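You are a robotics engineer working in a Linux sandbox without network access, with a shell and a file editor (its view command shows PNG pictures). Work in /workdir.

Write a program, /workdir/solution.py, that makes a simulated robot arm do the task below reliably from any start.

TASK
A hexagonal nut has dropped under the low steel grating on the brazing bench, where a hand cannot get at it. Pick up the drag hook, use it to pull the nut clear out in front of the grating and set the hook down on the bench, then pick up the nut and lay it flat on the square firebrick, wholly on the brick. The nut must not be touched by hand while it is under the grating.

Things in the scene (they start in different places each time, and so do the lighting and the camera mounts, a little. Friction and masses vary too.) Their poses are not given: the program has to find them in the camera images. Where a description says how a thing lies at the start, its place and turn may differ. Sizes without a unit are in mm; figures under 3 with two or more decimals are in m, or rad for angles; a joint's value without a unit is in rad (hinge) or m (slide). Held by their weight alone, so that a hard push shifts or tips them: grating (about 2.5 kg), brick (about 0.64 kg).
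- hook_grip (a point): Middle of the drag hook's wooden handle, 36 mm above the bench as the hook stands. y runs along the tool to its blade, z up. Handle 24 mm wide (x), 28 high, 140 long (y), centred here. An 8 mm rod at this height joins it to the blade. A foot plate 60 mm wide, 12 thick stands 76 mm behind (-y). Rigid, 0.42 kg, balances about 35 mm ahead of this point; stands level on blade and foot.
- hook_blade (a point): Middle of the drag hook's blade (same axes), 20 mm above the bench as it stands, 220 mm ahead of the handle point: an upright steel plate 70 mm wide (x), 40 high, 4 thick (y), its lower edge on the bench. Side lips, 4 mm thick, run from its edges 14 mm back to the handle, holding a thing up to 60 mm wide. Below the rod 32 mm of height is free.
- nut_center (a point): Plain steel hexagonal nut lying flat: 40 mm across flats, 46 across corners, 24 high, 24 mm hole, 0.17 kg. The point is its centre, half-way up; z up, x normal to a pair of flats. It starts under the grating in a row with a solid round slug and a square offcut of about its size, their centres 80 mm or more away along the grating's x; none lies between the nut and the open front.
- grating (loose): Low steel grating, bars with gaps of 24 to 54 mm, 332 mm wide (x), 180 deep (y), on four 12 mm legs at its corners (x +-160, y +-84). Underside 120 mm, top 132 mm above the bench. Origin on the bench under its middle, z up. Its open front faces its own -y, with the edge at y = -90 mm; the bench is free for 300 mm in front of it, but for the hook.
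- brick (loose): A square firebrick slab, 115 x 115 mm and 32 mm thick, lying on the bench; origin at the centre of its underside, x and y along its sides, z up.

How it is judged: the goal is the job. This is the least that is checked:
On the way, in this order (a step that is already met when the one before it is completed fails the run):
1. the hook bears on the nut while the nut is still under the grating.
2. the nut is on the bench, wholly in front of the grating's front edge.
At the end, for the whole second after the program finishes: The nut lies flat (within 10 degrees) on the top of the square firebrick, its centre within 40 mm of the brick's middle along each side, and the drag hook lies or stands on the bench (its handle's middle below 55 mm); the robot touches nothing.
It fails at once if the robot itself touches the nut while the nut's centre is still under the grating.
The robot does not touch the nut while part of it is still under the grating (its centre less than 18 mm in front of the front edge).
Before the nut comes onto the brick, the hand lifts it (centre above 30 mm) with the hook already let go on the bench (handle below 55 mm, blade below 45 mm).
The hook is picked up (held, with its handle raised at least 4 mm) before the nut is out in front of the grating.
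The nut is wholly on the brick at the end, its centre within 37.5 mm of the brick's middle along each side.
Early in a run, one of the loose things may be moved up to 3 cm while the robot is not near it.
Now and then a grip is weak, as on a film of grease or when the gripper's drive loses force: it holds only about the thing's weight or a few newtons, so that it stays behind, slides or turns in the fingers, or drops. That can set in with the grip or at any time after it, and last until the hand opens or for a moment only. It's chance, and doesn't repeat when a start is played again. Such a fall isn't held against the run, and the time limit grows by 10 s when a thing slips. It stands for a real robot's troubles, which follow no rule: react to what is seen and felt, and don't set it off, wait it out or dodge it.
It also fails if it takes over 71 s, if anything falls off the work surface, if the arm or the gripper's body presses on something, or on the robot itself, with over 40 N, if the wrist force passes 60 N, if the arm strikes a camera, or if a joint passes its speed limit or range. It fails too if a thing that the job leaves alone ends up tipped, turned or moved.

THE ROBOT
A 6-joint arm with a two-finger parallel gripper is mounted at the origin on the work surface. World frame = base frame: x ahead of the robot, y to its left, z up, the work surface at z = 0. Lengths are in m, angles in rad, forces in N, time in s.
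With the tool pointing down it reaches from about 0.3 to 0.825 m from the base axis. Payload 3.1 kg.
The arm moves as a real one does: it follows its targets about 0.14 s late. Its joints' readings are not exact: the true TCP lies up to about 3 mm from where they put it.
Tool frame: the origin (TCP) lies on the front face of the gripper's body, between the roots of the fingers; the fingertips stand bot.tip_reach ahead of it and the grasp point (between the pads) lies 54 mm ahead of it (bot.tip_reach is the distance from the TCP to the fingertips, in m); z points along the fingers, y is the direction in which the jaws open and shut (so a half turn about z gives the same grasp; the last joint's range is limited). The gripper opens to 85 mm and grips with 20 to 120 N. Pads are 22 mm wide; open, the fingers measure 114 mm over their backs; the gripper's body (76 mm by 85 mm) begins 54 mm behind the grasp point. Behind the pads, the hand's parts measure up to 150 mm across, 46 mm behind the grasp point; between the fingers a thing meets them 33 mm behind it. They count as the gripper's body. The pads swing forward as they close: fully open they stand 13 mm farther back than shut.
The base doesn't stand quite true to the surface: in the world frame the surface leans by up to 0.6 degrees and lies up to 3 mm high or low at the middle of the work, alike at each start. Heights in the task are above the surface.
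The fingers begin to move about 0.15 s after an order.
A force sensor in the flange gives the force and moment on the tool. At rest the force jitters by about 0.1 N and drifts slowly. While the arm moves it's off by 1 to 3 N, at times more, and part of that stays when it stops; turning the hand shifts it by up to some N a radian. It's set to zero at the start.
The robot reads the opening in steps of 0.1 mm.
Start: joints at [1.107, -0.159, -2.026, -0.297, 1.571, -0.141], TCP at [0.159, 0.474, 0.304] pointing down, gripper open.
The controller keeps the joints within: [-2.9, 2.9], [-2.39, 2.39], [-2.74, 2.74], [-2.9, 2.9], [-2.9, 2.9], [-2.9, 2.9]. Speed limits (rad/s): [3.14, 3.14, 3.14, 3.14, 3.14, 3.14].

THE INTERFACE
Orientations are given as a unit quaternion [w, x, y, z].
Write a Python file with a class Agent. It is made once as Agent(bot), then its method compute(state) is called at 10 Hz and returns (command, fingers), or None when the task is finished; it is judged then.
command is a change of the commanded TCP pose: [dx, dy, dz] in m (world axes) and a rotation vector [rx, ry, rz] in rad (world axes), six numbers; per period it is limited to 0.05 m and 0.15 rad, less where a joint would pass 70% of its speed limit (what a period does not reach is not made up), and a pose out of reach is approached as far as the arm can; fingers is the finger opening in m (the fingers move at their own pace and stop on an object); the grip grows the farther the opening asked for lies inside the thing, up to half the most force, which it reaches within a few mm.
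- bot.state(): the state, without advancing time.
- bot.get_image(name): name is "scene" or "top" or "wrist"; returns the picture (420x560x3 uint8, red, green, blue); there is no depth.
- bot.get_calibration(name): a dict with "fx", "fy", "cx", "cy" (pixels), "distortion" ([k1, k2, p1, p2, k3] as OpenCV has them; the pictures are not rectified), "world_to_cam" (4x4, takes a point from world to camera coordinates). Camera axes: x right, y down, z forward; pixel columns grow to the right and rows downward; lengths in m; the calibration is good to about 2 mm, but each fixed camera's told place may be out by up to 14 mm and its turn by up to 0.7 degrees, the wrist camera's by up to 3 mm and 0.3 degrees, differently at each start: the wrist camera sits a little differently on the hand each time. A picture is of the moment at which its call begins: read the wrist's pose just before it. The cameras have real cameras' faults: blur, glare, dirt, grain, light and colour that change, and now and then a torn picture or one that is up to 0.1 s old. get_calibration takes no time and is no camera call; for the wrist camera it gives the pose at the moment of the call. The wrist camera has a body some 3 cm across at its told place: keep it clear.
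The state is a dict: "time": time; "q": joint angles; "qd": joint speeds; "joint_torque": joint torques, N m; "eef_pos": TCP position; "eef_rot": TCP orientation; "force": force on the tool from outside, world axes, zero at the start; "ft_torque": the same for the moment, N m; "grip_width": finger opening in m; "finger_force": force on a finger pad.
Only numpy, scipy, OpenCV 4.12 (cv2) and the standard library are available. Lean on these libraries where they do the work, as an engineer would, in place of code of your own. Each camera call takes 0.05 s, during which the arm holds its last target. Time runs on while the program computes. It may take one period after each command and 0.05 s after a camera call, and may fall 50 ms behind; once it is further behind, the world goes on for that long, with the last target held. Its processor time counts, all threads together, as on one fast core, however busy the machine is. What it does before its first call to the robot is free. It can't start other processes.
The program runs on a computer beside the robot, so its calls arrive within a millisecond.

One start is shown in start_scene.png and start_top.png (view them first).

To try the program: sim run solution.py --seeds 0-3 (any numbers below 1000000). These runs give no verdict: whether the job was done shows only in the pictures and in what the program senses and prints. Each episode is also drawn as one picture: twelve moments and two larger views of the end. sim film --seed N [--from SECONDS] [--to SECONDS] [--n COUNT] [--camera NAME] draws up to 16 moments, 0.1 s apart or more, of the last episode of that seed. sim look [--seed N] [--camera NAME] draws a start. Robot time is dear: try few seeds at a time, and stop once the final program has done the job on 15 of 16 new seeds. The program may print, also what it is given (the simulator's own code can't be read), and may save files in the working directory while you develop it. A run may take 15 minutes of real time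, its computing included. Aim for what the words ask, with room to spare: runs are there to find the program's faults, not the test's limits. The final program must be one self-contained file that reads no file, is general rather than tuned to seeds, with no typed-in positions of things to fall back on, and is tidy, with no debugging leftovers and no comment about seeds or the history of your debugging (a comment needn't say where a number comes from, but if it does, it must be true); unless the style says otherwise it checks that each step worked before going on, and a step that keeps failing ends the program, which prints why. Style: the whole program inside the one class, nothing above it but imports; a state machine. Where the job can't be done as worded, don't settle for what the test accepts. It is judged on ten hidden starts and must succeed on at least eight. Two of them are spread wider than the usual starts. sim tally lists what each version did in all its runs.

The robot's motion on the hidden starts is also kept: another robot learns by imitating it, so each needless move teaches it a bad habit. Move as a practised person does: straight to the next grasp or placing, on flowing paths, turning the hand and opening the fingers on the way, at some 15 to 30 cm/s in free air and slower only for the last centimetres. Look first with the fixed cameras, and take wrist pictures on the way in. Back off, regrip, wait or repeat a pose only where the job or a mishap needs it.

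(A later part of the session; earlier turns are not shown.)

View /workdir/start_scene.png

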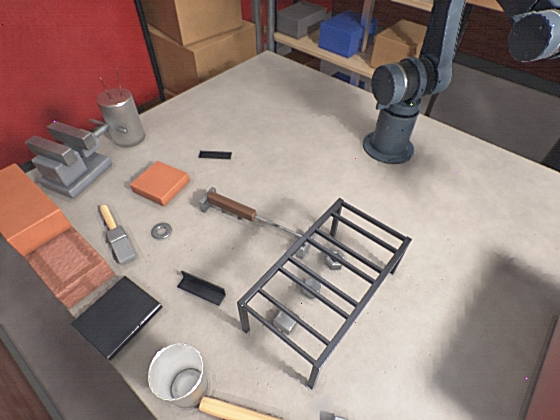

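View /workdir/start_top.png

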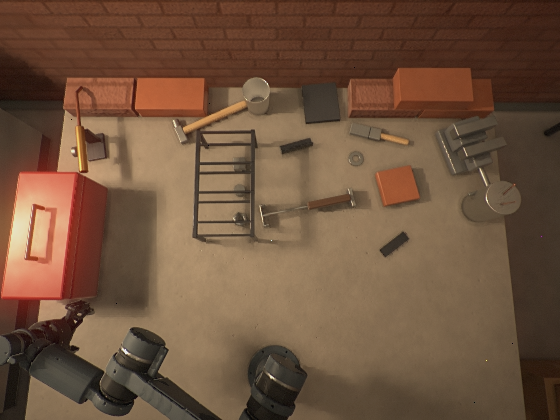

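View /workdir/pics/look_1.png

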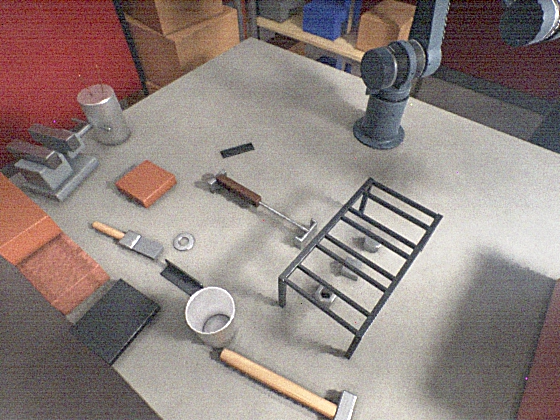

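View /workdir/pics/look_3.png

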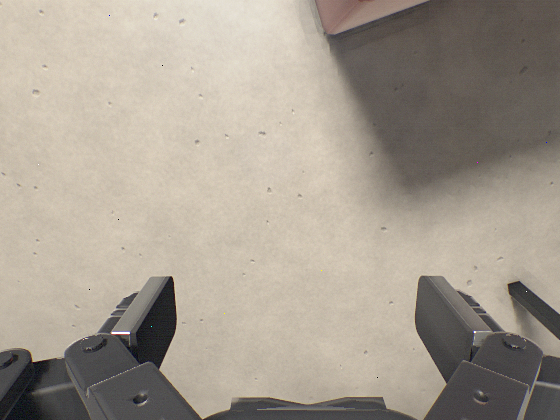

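```bash
cd /workdir; mkdir -p data dev; cat > dev/grab.py <<'E'
import numpy as np, pickle, os, time
class Agent:
    def __init__(s,bot):
        s.bot=bot
    def compute(s,st):
        b=s.bot; d={'st':st,'tip':b.tip_reach}
        for n in ['top','scene','wrist']:
            d[n]=[b.get_image(n) for _ in range(3 if n!='wrist' else 1)]; d[n+'_cal']=b.get_calibration(n)
        k=len([f for f in os.listdir('/workdir/data') if f.startswith('g')])
        pickle.dump(d,open('/workdir/data/g%d_%d.pkl'%(k,os.getpid()),'wb'))
        print(k,os.getpid(),os.getcwd(),b.tip_reach,[x for x in dir(b) if x[0]!='_'])
        if k==0: print(st,d['top_cal'],d['scene_cal'],d['wrist_cal'])
        return None
E
time sim run dev/grab.py --seeds 0-1; ls data pics
```

```text
seed 0: ran (1.65 s)
  peaks (forces smoothed over 0.04 s; joint_speed as a share of its limit): {'wrist_N': 0.07, 'joint_speed': 0.0}
  printed:
    1 1060 /workdir 0.0726 ['MotionError', 'get_calibration', 'get_image', 'state', 'tip_reach']
seed 1: ran (1.65 s)
  peaks (forces smoothed over 0.04 s; joint_speed as a share of its limit): {'wrist_N': 0.07, 'joint_speed': 0.0}
  printed:
    0 1061 /workdir 0.0726 ['MotionError', 'get_calibration', 'get_image', 'state', 'tip_reach']
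    {'time': 0.0, 'q': array([ 1.10777621, -0.15848778, -2.03291378, -0.28942815,  1.57403287,
           -0.14099573]), 'qd': array([-8.66371448e-04, -7.26438792e-04, -9.39281277e-04, -4.82571824e-05,
            1.18848599e-03,  9.64308976e-04]), 'joint_torque': array([-1.21195160e-02, -2.37186782e+01,  1.82102546e+01, -4.44889722e+00,
            1.89315314e-02,  2.45876369e-02]), 'eef_pos': array([0.15642546, 0.47187179, 0.29865777]), 'eef_rot': array([ 0.00186747,  0.81130744,  0.58457438, -0.00703925]), 'force': array([0., 0., 0.]), 'ft_torque': array([0.00899085, 0.00599355, 0.00338785]), 'finger_force': 0.0, 'grip_width': 0.08541} {'fx': 360.6575, 'fy': 360.6575, 'cx': 279.5, 'cy': 209.5, 'distortion': array([-0.,  0.,  0.,  0.,  0.]), 'world_to_cam': array([[-0.12794576, -0.99166639, -0.01508854,  0.03804439],
           [-0.97256104,  0.12843231, -0.19398497,  0.47733216],
           [ 0.19430623, -0.01014503, -0.98088846,  1.09509136],
           [ 0.        ,  0.        ,  0.        ,  1.        ]])} {'fx': 343.7175, 'fy': 343.1925, 'cx': 281.565, 'cy': 212.78125, 'distortion': array([-0.05363,  0.0599 ,  0.00045,  0.00134, -0.0205 ]), 'world_to_cam': array([[-0.65056156,  0.75944505, -0.00358725,  0.34999875],
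           [ 0.61804541,  0.52667792, -0.58363537, -0.27500523],
           [-0.44134967, -0.38190782, -0.81200794,  1.07081774],
           [ 0.        ,  0.        ,  0.        ,  1.        ]])} {'fx': 402.78875, 'fy': 402.70125, 'cx': 281.285, 'cy': 206.9975, 'distortion': array([ 0.00702, -0.04722, -0.00076,  0.00081,  0.03211]), 'world_to_cam': array([[ 0.94822188, -0.31756715, -0.0051353 ,  0.00712955],
           [-0.30333751, -0.91028912,  0.2817092 ,  0.43952527],
           [-0.0941362 , -0.26556509, -0.95948609,  0.51257514],
           [ 0.        ,  0.        ,  0.        ,  1.        ]])}
2 run
data:
g0_1061.pkl
g1_1060.pkl

pics:
look_1.png
look_2.png
look_3.png

real	0m5.214s
user	0m0.032s
sys	0m0.004s
```

```bash
cd /workdir; mv data/g0_1061.pkl data/s1.pkl; mv data/g1_1060.pkl data/s0.pkl; for s in $(seq 2 15); do sim run dev/grab.py --seeds $s >/dev/null; mv data/g*.pkl data/s$s.pkl; done
cat > dev/mont.py <<'E'
import pickle,cv2,numpy as np
for n in ['top','scene']:
  for k in range(2):
    ims=[pickle.load(open(f'data/s{s}.pkl','rb'))[n][0] for s in range(k*9,min(16,k*9+9))]
    while len(ims)<9: ims.append(ims[0]*0)
    cv2.imwrite(f'pics/m_{n}{k}.png',np.vstack([np.hstack(ims[i*3:i*3+3]) for i in range(3)])[...,::-1])
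for s in range(16):
    d=pickle.load(open(f'data/s{s}.pkl','rb'))
    from scipy.spatial.transform import Rotation as R
    st=d['st'];Rt=R.from_quat(st['eef_rot'],scalar_first=True).as_matrix()
    W=np.linalg.inv(d['wrist_cal']['world_to_cam'])
    print(s,[np.linalg.inv(d[n+'_cal']['world_to_cam'])[:3,3].round(3) for n in ['top','scene']],(Rt.T@(W[:3,3]-st['eef_pos'])).round(4),(Rt.T@W[:3,2]).round(3),d['top_cal']['fx'],st['eef_pos'].round(3))
print(Rt,Rt.T@W[:3,:3])
E
python3 dev/mont.py
```

View /workdir/pics/m_top0.png

View /workdir/pics/m_scene0.png

View /workdir/pics/m_top1.png

```text
0 [array([ 0.267, -0.036,  1.192]), array([0.883, 0.265, 0.717])] [ 0.0681 -0.004  -0.0703] [-0.269 -0.     0.963] 360.6575 [0.156 0.472 0.299]
1 [array([ 0.256, -0.012,  1.167]), array([0.87 , 0.288, 0.71 ])] [ 0.0681 -0.004  -0.0703] [-0.269 -0.     0.963] 360.6575 [0.156 0.472 0.299]
2 [array([ 0.261, -0.045,  1.177]), array([0.853, 0.298, 0.704])] [ 0.0681 -0.004  -0.0703] [-0.269 -0.     0.963] 360.6575 [0.156 0.472 0.299]
3 [array([ 0.289, -0.048,  1.208]), array([0.872, 0.299, 0.705])] [ 0.0681 -0.004  -0.0703] [-0.269 -0.     0.963] 360.6575 [0.156 0.472 0.299]
4 [array([ 0.275, -0.043,  1.187]), array([0.895, 0.287, 0.706])] [ 0.0681 -0.004  -0.0703] [-0.269 -0.     0.963] 360.6575 [0.156 0.472 0.299]
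5 [array([ 0.264, -0.036,  1.197]), array([0.899, 0.291, 0.711])] [ 0.0681 -0.004  -0.0703] [-0.269 -0.     0.963] 360.6575 [0.156 0.472 0.299]
6 [array([ 0.253, -0.029,  1.17 ]), array([0.887, 0.3  , 0.721])] [ 0.0681 -0.004  -0.0703] [-0.269 -0.     0.963] 360.6575 [0.156 0.472 0.299]
7 [array([ 0.239, -0.038,  1.178]), array([0.856, 0.278, 0.688])] [ 0.0681 -0.004  -0.0703] [-0.269 -0.     0.963] 360.6575 [0.156 0.472 0.299]
8 [array([ 0.26 , -0.026,  1.208]), array([0.887, 0.309, 0.706])] [ 0.0681 -0.004  -0.0703] [-0.269 -0.     0.963] 360.6575 [0.156 0.472 0.299]
9 [array([ 0.28 , -0.037,  1.188]), array([0.849, 0.289, 0.717])] [ 0.0681 -0.004  -0.0703] [-0.269 -0.     0.963] 360.6575 [0.156 0.472 0.299]
10 [array([ 0.257, -0.048,  1.189]), array([0.893, 0.286, 0.693])] [ 0.0681 -0.004  -0.0703] [-0.269 -0.     0.963] 360.6575 [0.156 0.472 0.299]
11 [array([ 0.268, -0.035,  1.205]), array([0.863, 0.282, 0.719])] [ 0.0681 -0.004  -0.0703] [-0.269 -0.     0.963] 360.6575 [0.156 0.472 0.299]
12 [array([ 0.265, -0.021,  1.174]), array([0.893, 0.302, 0.689])] [ 0.0681 -0.004  -0.0703] [-0.269 -0.     0.963] 360.6575 [0.156 0.472 0.299]
13 [array([ 0.284, -0.023,  1.203]), array([0.851, 0.304, 0.69 ])] [ 0.0681 -0.004  -0.0703] [-0.269 -0.     0.963] 360.6575 [0.156 0.472 0.299]
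14 [array([ 0.289, -0.014,  1.181]), array([0.855, 0.31 , 0.726])] [ 0.0681 -0.004  -0.0703] [-0.269 -0.     0.963] 360.6575 [0.156 0.472 0.299]
15 [array([ 0.295, -0.049,  1.2  ]), array([0.862, 0.277, 0.679])] [ 0.0681 -0.004  -0.0703] [-0.269 -0.     0.963] 360.6575 [0.156 0.472 0.299]
[[ 0.31645489  0.94856253 -0.00924291]
 [ 0.94850977 -0.31654715 -0.01127442]
 [-0.01362031 -0.00519914 -0.99989372]] [[-1.07615575e-03 -9.63247733e-01 -2.68612446e-01]
 [ 9.99999420e-01 -1.04981664e-03 -2.41692522e-04]
 [-4.91840422e-05 -2.68612550e-01  9.63248304e-01]]
```

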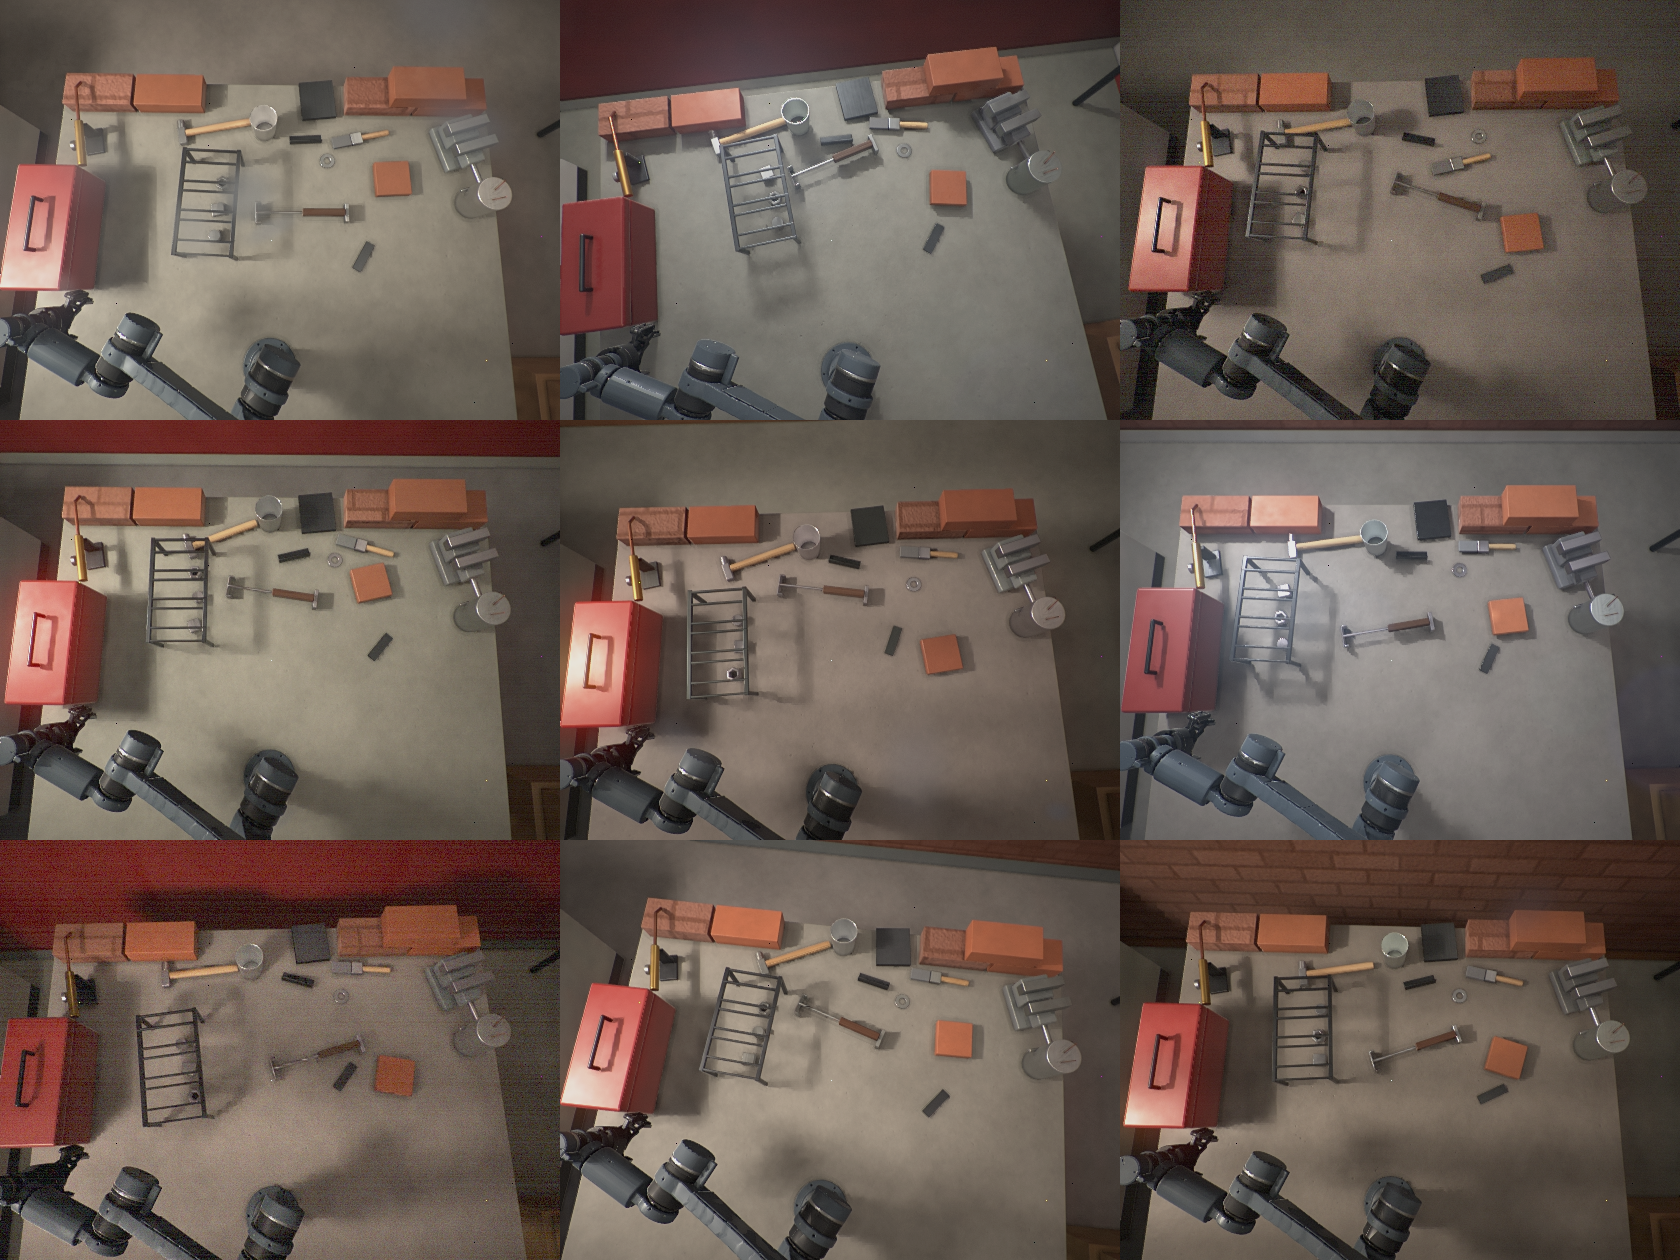

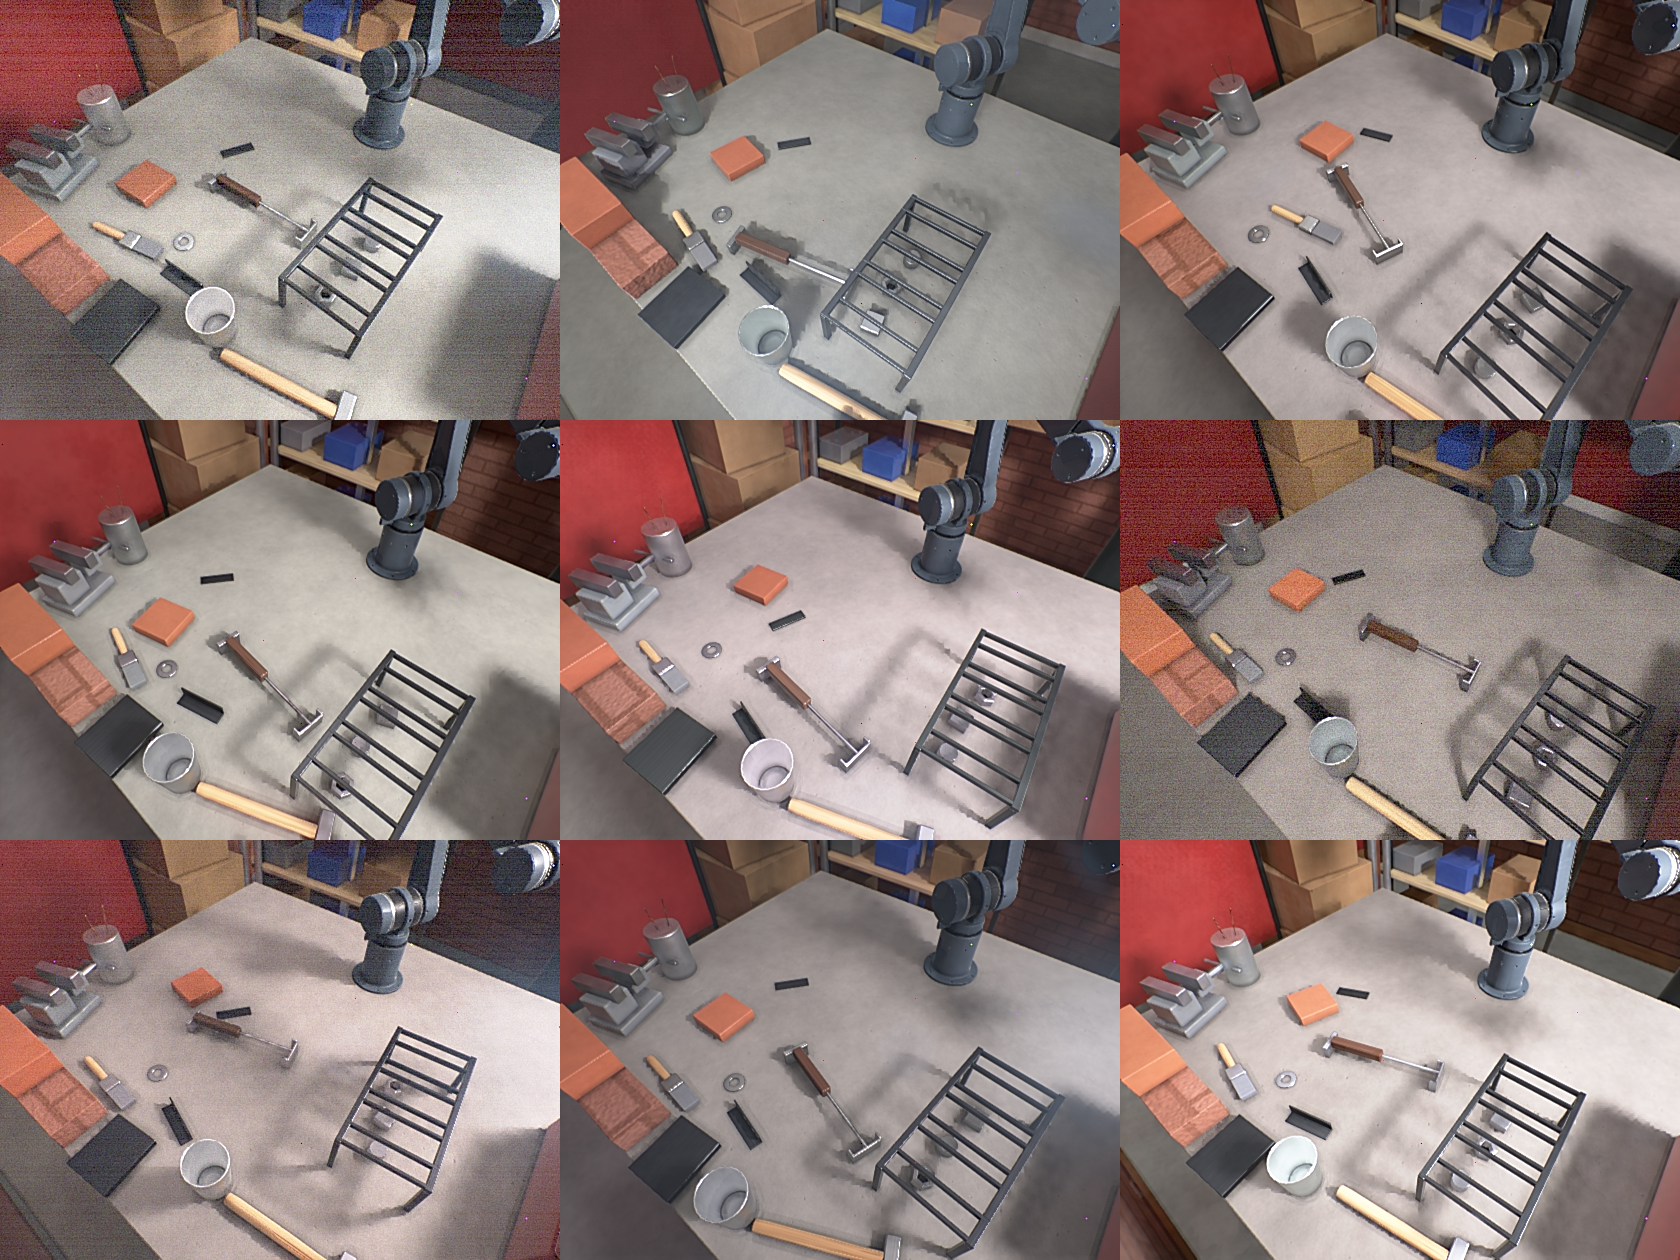

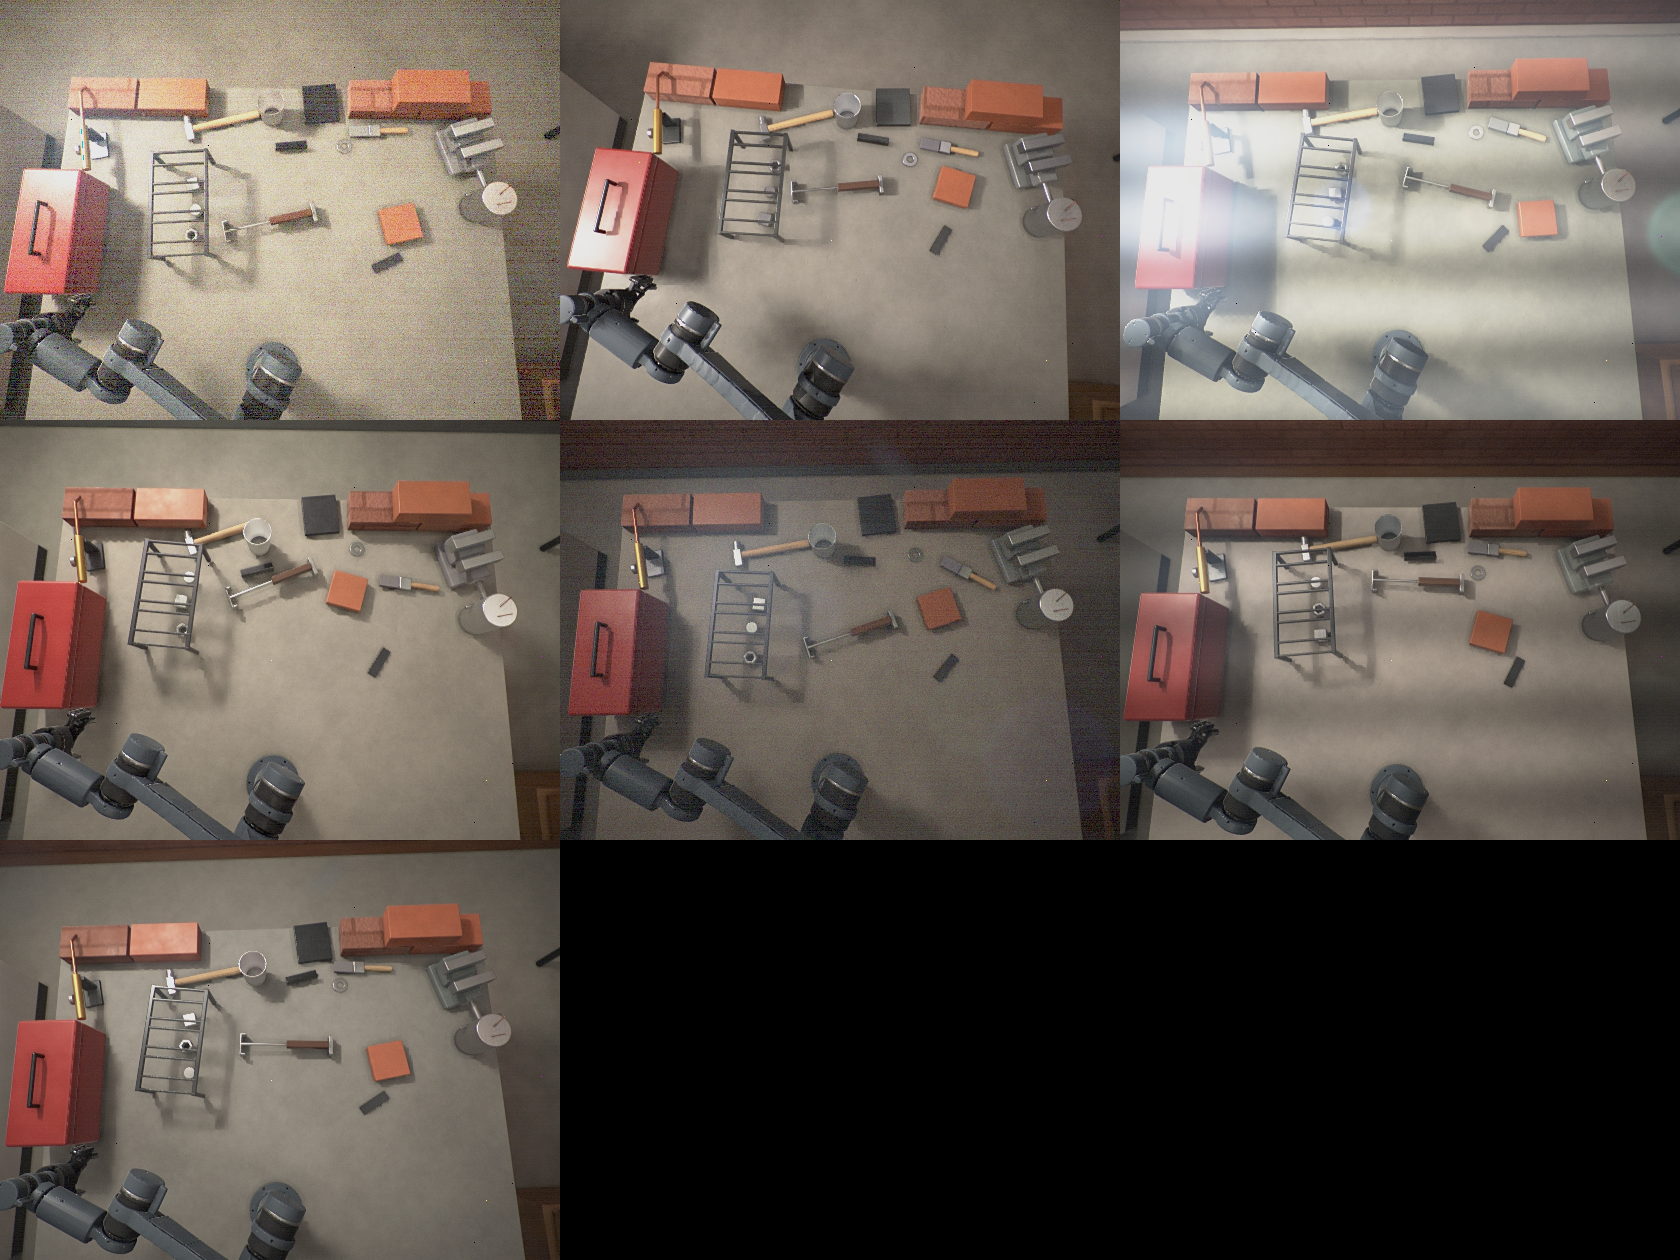

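```bash
cd /workdir; cat > dev/u.py <<'E'
import pickle,cv2,numpy as np
def load(s): return pickle.load(open(f'/workdir/data/s{s}.pkl','rb'))
def proj(cal,P):
    W=np.asarray(cal['world_to_cam']);c=P@W[:3,:3].T+W[:3,3]
    x=c[...,0]/c[...,2];y=c[...,1]/c[...,2];k1,k2,p1,p2,k3=cal['distortion'];r=x*x+y*y
    f=1+r*(k1+r*(k2+r*k3))
    return np.stack([cal['fx']*(x*f+2*p1*x*y+p2*(r+2*x*x))+cal['cx'],cal['fy']*(y*f+p1*(r+2*y*y)+2*p2*x*y)+cal['cy']],-1)
def ortho(im,cal,z,x0,x1,y0,y1,res):
    X,Y=np.meshgrid(np.arange(x1,x0,-res),np.arange(y1,y0,-res),indexing='ij')
    uv=proj(cal,np.stack([X,Y,X*0+z],-1)).astype(np.float32)
    return cv2.remap(im,uv,None,cv2.INTER_CUBIC)
def mont(ims,n,f):
    ims=list(ims)
    while len(ims)%n: ims.append(ims[0]*0)
    cv2.imwrite('/workdir/pics/'+f+'.png',np.vstack([np.hstack(ims[i:i+n]) for i in range(0,len(ims),n)])[...,::-1])
E
cat > dev/o.py <<'E'
from u import *
A=[];B=[]
for s in [1,3,4,5,12,15]:
    d=load(s)
    for n in ['top','scene']:
        im=np.mean(d[n],0).astype(np.uint8)
        A.append(ortho(im,d[n+'_cal'],.132,.3,.8,0,.4,.001))
mont(A,4,'a')
for s in range(16):
    d=load(s);im=np.mean(d['top'],0).astype(np.uint8)
    o=ortho(im,d['top_cal'],.02,.2,.9,-.6,.45,.0025)
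    B.append(o)
mont(B,4,'b')
E
python3 dev/o.py
```

View /workdir/pics/a.png

View /workdir/pics/b.png

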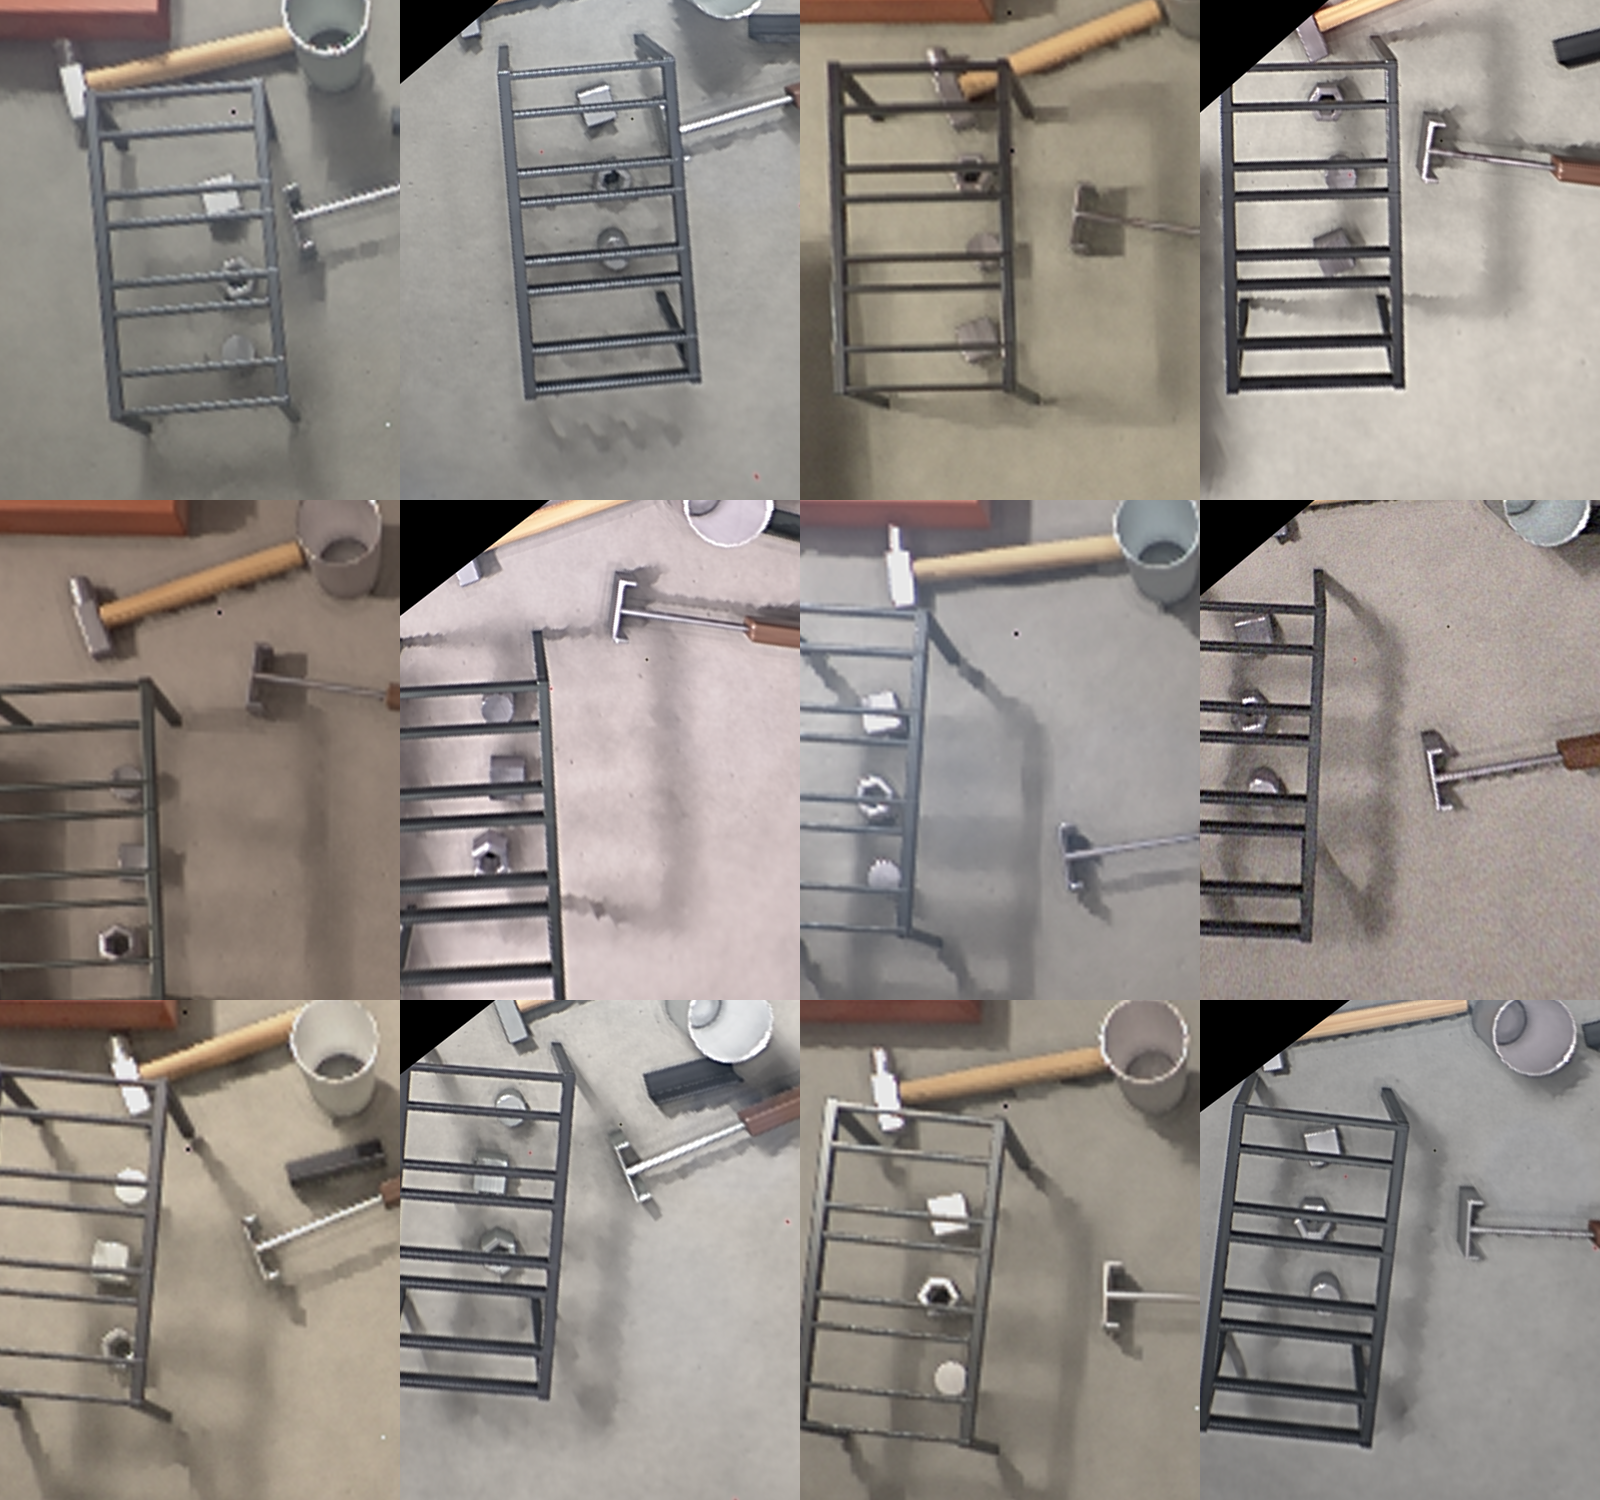

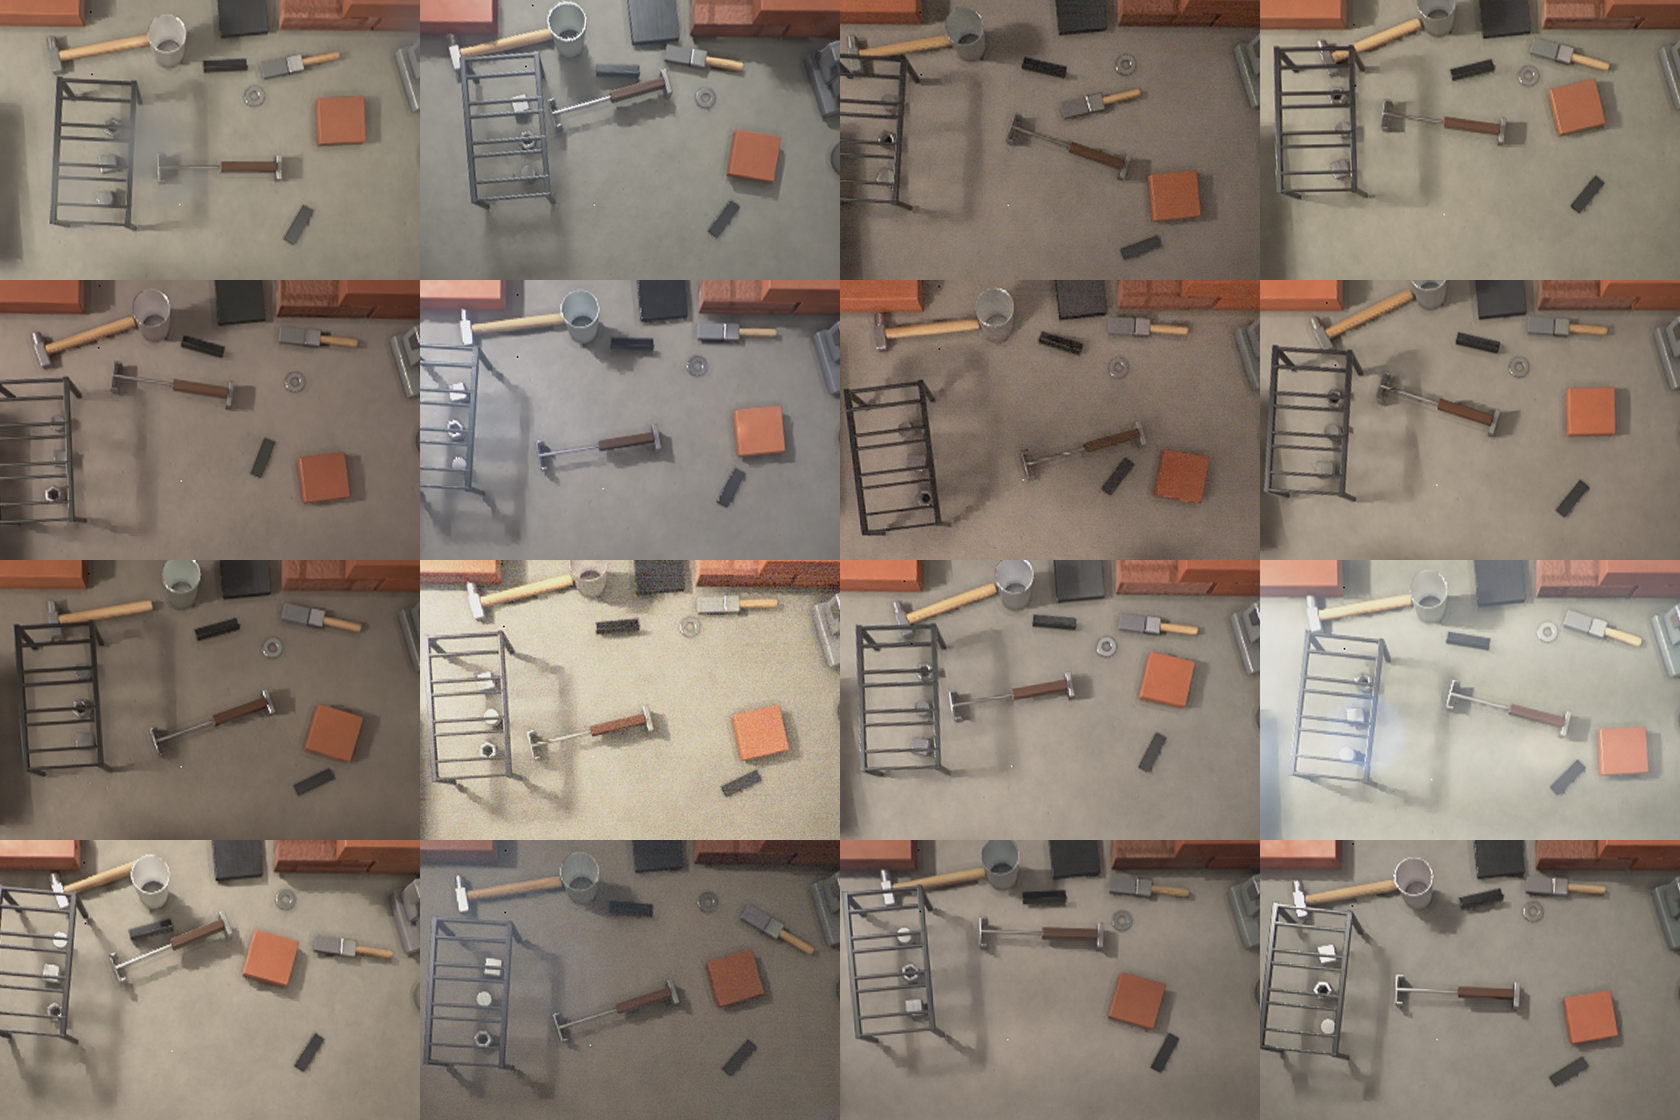

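```bash
cd /workdir; cat > dev/vis.py <<'E'
import numpy as np, cv2
from types import SimpleNamespace
from scipy.spatial.transform import Rotation
class V:
    @staticmethod
    def rot2(a):
        return np.array([[np.cos(a),-np.sin(a)],[np.sin(a),np.cos(a)]])
    @staticmethod
    def box(x0,x1,y0,y1,z):
        return np.array([[x0,y0,z],[x1,y0,z],[x1,y1,z],[x0,y1,z]])*1e-3
    def build(s):
        def loop(p): return [(a,b) for a,b in zip(p,np.roll(p,-1,0))]
        def line(*v): return tuple(np.array(v,float).reshape(2,3)*1e-3)
        bars=[s.box(x-3,x+3,-84,84,128) for x in (-160,-120,-60,-30,30,60,120,160)]+[s.box(-166,166,y-6,y+6,130) for y in (-84,84)]
        s.G=SimpleNamespace(z=.13,edges=sum((loop(b) for b in bars),[]),areas=bars,tint='dark',rim=.012)
        h=s.box(-12,12,-70,70,48)
        e=loop(h)+loop(s.box(-30,30,-82,-70,40))+[line(x,70,36,x,218,36) for x in(-4,4)]+[line(-35,y,40,35,y,40) for y in (218,222)]+[line(x,204,40,x,222,40) for x in(-35,35)]
        s.H=SimpleNamespace(z=.044,edges=e,areas=[h],tint='red',rim=.016)
        b=s.box(-57.5,57.5,-57.5,57.5,32)
        s.B=SimpleNamespace(z=.032,edges=loop(b),areas=[b],tint='red',rim=.02)
    def view(s,img,cal):
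        W=np.asarray(cal['world_to_cam'])
        return SimpleNamespace(img=img,cal=cal,W=W,eye=-W[:3,:3].T@W[:3,3])
    def patch(s,v,z,pose,half,res):
        nx,ny=(np.asarray(half)/res).astype(int)
        A=np.zeros((4,3));A[:2,:2]=s.rot2(pose[2])*res
        A[:,2]=[*(pose[:2]-A[:2,:2]@[nx,ny]),z,1]
        c=v.cal;K=np.array([[c['fx'],0,c['cx']],[0,c['fy'],c['cy']],[0,0,1]])
        mx,my=cv2.initUndistortRectifyMap(K,np.asarray(c['distortion']),np.eye(3),np.linalg.inv((v.W@A)[:3]),(2*nx+1,2*ny+1),cv2.CV_32FC1)
        im=cv2.remap(v.img,mx,my,cv2.INTER_LINEAR,borderMode=cv2.BORDER_REPLICATE)
        ok=(mx>1)&(my>1)&(mx<v.img.shape[1]-2)&(my<v.img.shape[0]-2)
        return im,ok
    def features(s,im,ok,tint,res):
        L=np.log(cv2.GaussianBlur(im.astype(np.float32),(0,0),.9)+12)
        gx=cv2.Sobel(L,-1,1,0,scale=1/8);gy=cv2.Sobel(L,-1,0,1,scale=1/8)
        m=np.full((1,3),1/3,np.float32)
        xx,yy,xy=(cv2.transform(a,m) for a in(gx*gx,gy*gy,gx*gy))
        g=np.sqrt(xx+yy)+1e-6
        eps=.025+2*np.median(g[::3,::3])
        w=ok/(g*(g+eps))
        if tint=='red':
            r=L[...,0]-L[...,1];t=np.clip((r-np.median(r[::3,::3]))/.3,0,1)
        else:
            y=cv2.transform(L,m);k=int(.02/res)|1
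            t=np.clip(cv2.morphologyEx(y,cv2.MORPH_BLACKHAT,np.ones((k,k),np.uint8))/.4,0,1)
        return [((xx-yy)*w).astype(np.float32),(2*xy*w).astype(np.float32),(t*ok).astype(np.float32)]
    def template(s,sh,v,pose,turn,res):
        eye=s.rot2(-pose[2])@(v.eye[:2]-pose[:2]);R=s.rot2(turn)
        def flat(p):
            q=p[...,:2]@R.T
            return (eye+(q-eye)*((v.eye[2]-sh.z)/(v.eye[2]-p[...,2:])))/res
        E=flat(np.array(sh.edges));lo=np.floor(E.min((0,1))-sh.rim/res-1).astype(int);size=np.ceil(E.max((0,1))+sh.rim/res+2).astype(int)-lo
        d=E[:,1]-E[:,0];ln=np.hypot(*d.T);n=np.ceil(ln*1.5).astype(int)
        i=np.repeat(np.arange(len(n)),n);f=(np.arange(n.sum())-np.repeat(np.cumsum(n)-n,n)+.5)/n[i]
        P=E[i,0]+d[i]*f[:,None]-lo;a=2*np.arctan2(d[i,1],d[i,0]);w=(ln/n)[i]/ln.sum()
        c=P.astype(int);f=P-c
        idx=np.concatenate([(c[:,1]+dy)*size[0]+c[:,0]+dx for dy in(0,1) for dx in(0,1)])
        W=np.array([w*abs(1-dx-f[:,0])*abs(1-dy-f[:,1]) for dy in(0,1) for dx in(0,1)])
        T=[np.bincount(idx,(-W*k).ravel(),size.prod()).reshape(size[::-1]).astype(np.float32) for k in(np.cos(a),np.sin(a))]
        A=np.zeros(size[::-1],np.uint8)
        for p in sh.areas: cv2.fillConvexPoly(A,np.round((flat(p)-lo)*16).astype(np.int32),255,cv2.LINE_AA,4)
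        k=2*int(sh.rim/res)+1
        A=A.astype(np.float32);rim=cv2.dilate(A,np.ones((k,k),np.uint8))-A
        return T+[A/A.sum()-rim/rim.sum()],lo
    def match(s,v,sh,pose,reach,turns,res):
        pose=np.asarray(pose,float)
        Ts=[s.template(sh,v,pose,t,res) for t in turns]
        r=(np.broadcast_to(reach,2)/res).astype(int)
        ext=np.max([np.maximum(-lo,lo+T[0].shape[::-1]) for T,lo in Ts],0)+r
        im,ok=s.patch(v,sh.z,pose,(ext+.5)*res,res)
        F=s.features(im,ok,sh.tint,res)
        S=[]
        for T,lo in Ts:
            a=ext+lo-r;b=a+2*r+T[0].shape[::-1]
            S.append(sum(w*cv2.matchTemplate(f[a[1]:b[1],a[0]:b[0]],t,cv2.TM_CCORR) for f,t,w in zip(F,T,(1,1,.5))))
        S=np.array(S);k=np.unravel_index(S.argmax(),S.shape);sub=np.array(k,float)
        for ax in range(3):
            if 0<k[ax]<S.shape[ax]-1:
                e=np.eye(3,dtype=int)[ax];l,c,h=S[tuple(k-e)],S[k],S[tuple(k+e)]
                sub[ax]+=.5*(l-h)/min(l-2*c+h,-1e-9)
        xy=pose[:2]+s.rot2(pose[2])@((sub[:0:-1]-r)*res)
        s.S=S
        return np.array([*xy,pose[2]+np.interp(sub[0],range(len(turns)),turns)]),float(S[k])
def draw(im,cal,sh,pose,col=(0,255,0),k=1):
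    from u import proj
    E=np.array(sh.edges).copy();E[...,:2]=E[...,:2]@V.rot2(pose[2]).T+pose[:2]
    for a,b in (proj(cal,E)+.5)*k-.5: cv2.line(im,tuple(np.round(a*16).astype(int)),tuple(np.round(b*16).astype(int)),col,1,cv2.LINE_AA,4)
E
cat > dev/t1.py <<'E'
from u import *;from vis import *;import time
cv2.setNumThreads(1)
s=V();s.build();A=[];out={}
for k in range(16):
    d=load(k);v=s.view(cv2.GaussianBlur(d['top'][0],(0,0),.6),d['top_cal']);im=d['top'][0].copy();t=time.time();o=[]
    vs=s.view(d['scene'][0],d['scene_cal']);out[k]=[]
    for sh,turns in [(s.G,np.arange(0,180,5)),(s.H,np.arange(0,360,8)),(s.B,np.arange(0,90,10))]:
        p,sc=s.match(v,sh,[.52,0,0],(.28,.6),np.radians(turns),.005)
        S=s.S.max(0);j=np.unravel_index(S.argmax(),S.shape);S[max(0,j[0]-25):j[0]+25,max(0,j[1]-25):j[1]+25]=0
        p,sc2=s.match(v,sh,p,.015,np.radians(np.arange(-6,7,2)),.0025)
        q,sc3=s.match(vs,sh,p,.04,np.radians(np.arange(-3,4,1.5)),.0025)
        draw(im,v.cal,sh,p);o.append('%.2f/%.2f %.2f %.2f %s %s'%(sc,S.max(),sc2,sc3,(p*[1e3,1e3,57.3]).round(),((q-p)*[1e3,1e3,57.3]).round()));out[k].append(p)
    print(k,'%.2f'%(time.time()-t),*o,sep=' | ');A.append(im[80:300,100:500])
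mont(A,4,'a');pickle.dump(out,open('/workdir/data/poses.pkl','wb'))
E
python3 dev/t1.py
```

View /workdir/pics/a.png

```text
0 | 0.44 | 0.50/0.26 0.71 0.87 [497. 193. 177.] [-16.  -3.   0.] | 0.49/0.46 0.63 0.65 [ 479. -168.    0.] [-8. -2.  1.] | 0.90/0.35 0.95 0.84 [ 598. -397.    3.] [-3. -0.  0.]
1 | 0.50 | 0.40/0.24 0.49 0.62 [549. 212.   4.] [ 28. -11.   1.] | 0.48/0.47 0.49 0.25 [283. 574. 267.] [ 39. -21.   2.] | 0.99/0.32 1.03 0.94 [ 510. -380.   80.] [30. -8. -0.]
2 | 0.50 | 0.45/0.25 0.56 0.83 [549. 352. 177.] [-18.   4.  -0.] | 0.49/0.41 0.62 0.63 [ 506. -186.  341.] [-7. 14.  0.] | 0.87/0.37 0.93 0.85 [ 411. -382.    6.] [-4. 20.  0.]
3 | 0.47 | 0.59/0.36 0.74 0.90 [573. 277.   2.] [ 1. 11. -0.] | 0.55/0.39 0.69 0.78 [580. -78. 352.] [ 5. 15. -0.] | 0.89/0.51 0.94 0.92 [ 632. -338.   13.] [ 5. 19.  0.]
4 | 0.55 | 0.38/0.25 0.49 0.72 [455. 331.   2.] [-8.  2.  1.] | 0.52/0.47 0.64 0.73 [620. -49. 350.] [ 6. -3.  2.] | 0.90/0.45 1.00 0.85 [ 406. -355.    7.] [  3. -15.   1.]
5 | 0.39 | 0.36/0.23 0.44 0.75 [531. 368. 176.] [0. 4. 1.] | 0.47/0.46 0.43 0.32 [774. 245. 188.] [ 28. -24.   2.] | 0.94/0.46 1.03 0.70 [ 522. -394.    6.] [ 14. -11.   1.]
6 | 0.33 | 0.53/0.24 0.84 0.91 [437. 286.   7.] [ 5. -0.  0.] | 0.40/0.38 0.52 0.52 [ 494. -224.   16.] [12.  5.  0.] | 0.87/0.55 0.81 0.86 [ 409. -400.   79.] [16.  2.  0.]
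7 | 0.31 | 0.49/0.26 0.67 0.84 [518. 293. 177.] [-4.  9. -1.] | 0.59/0.47 0.77 0.75 [563. -60. 342.] [-4.  8. -0.] | 0.94/0.53 1.01 0.94 [ 571. -373.    0.] [-8. 11.  0.]
8 | 0.40 | 0.53/0.28 0.75 0.94 [533. 272.   4.] [12.  4. -0.] | 0.49/0.45 0.71 0.78 [ 517. -146.   19.] [17.  6.  1.] | 0.91/0.52 1.01 0.87 [ 467. -380.   73.] [17.  7.  0.]
9 | 0.35 | 0.42/0.21 0.61 0.87 [511. 293.   3.] [-21.   1.   1.] | 0.52/0.40 0.69 0.82 [483. -44.  12.] [-13.   0.   3.] | 0.84/0.36 0.82 0.82 [ 469. -397.   12.] [-9.  7.  1.]
10 | 0.39 | 0.51/0.24 0.65 0.89 [529. 270.   2.] [ 4.  8. -0.] | 0.50/0.43 0.66 0.76 [569. -48.  10.] [9. 7. 2.] | 0.95/0.44 0.98 0.96 [ 600. -364.   77.] [12.  8.  0.]
11 | 0.39 | 0.35/0.21 0.51 0.93 [508. 229. 173.] [13. -6.  0.] | 0.40/0.33 0.56 0.72 [ 507. -235.  345.] [17. -7.  1.] | 0.76/0.27 0.85 0.85 [ 423. -453.    3.] [18. -9.  0.]
12 | 0.35 | 0.54/0.33 0.65 0.82 [564. 334. 175.] [ 5. -8.  0.] | 0.45/0.42 0.57 0.66 [656. -43.  20.] [10. -5.  3.] | 0.90/0.41 1.00 0.95 [ 604. -225.   75.] [12. -3. -0.]
13 | 0.40 | 0.31/0.20 0.43 0.92 [496. 294. 176.] [-18.  -8.   0.] | 0.38/0.36 0.59 0.79 [ 495. -105.   17.] [-16.  -7.   1.] | 0.87/0.31 0.90 0.95 [ 554. -334.   17.] [-18.  -5.   0.]
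14 | 0.39 | 0.45/0.27 0.56 0.92 [567. 293.   5.] [-0. -3.  0.] | 0.42/0.40 0.37 0.40 [785. 234. 188.] [ 6. 10. -1.] | 0.88/0.39 0.97 0.91 [ 498. -288.   74.] [6. 5. 0.]
15 | 0.36 | 0.34/0.22 0.47 0.85 [525. 299. 173.] [ 0. -1.  1.] | 0.51/0.47 0.74 0.77 [ 516. -111.   -2.] [-2.  6. -1.] | 0.99/0.44 1.05 0.85 [ 458. -373.   10.] [ 1. 16. -0.]
```

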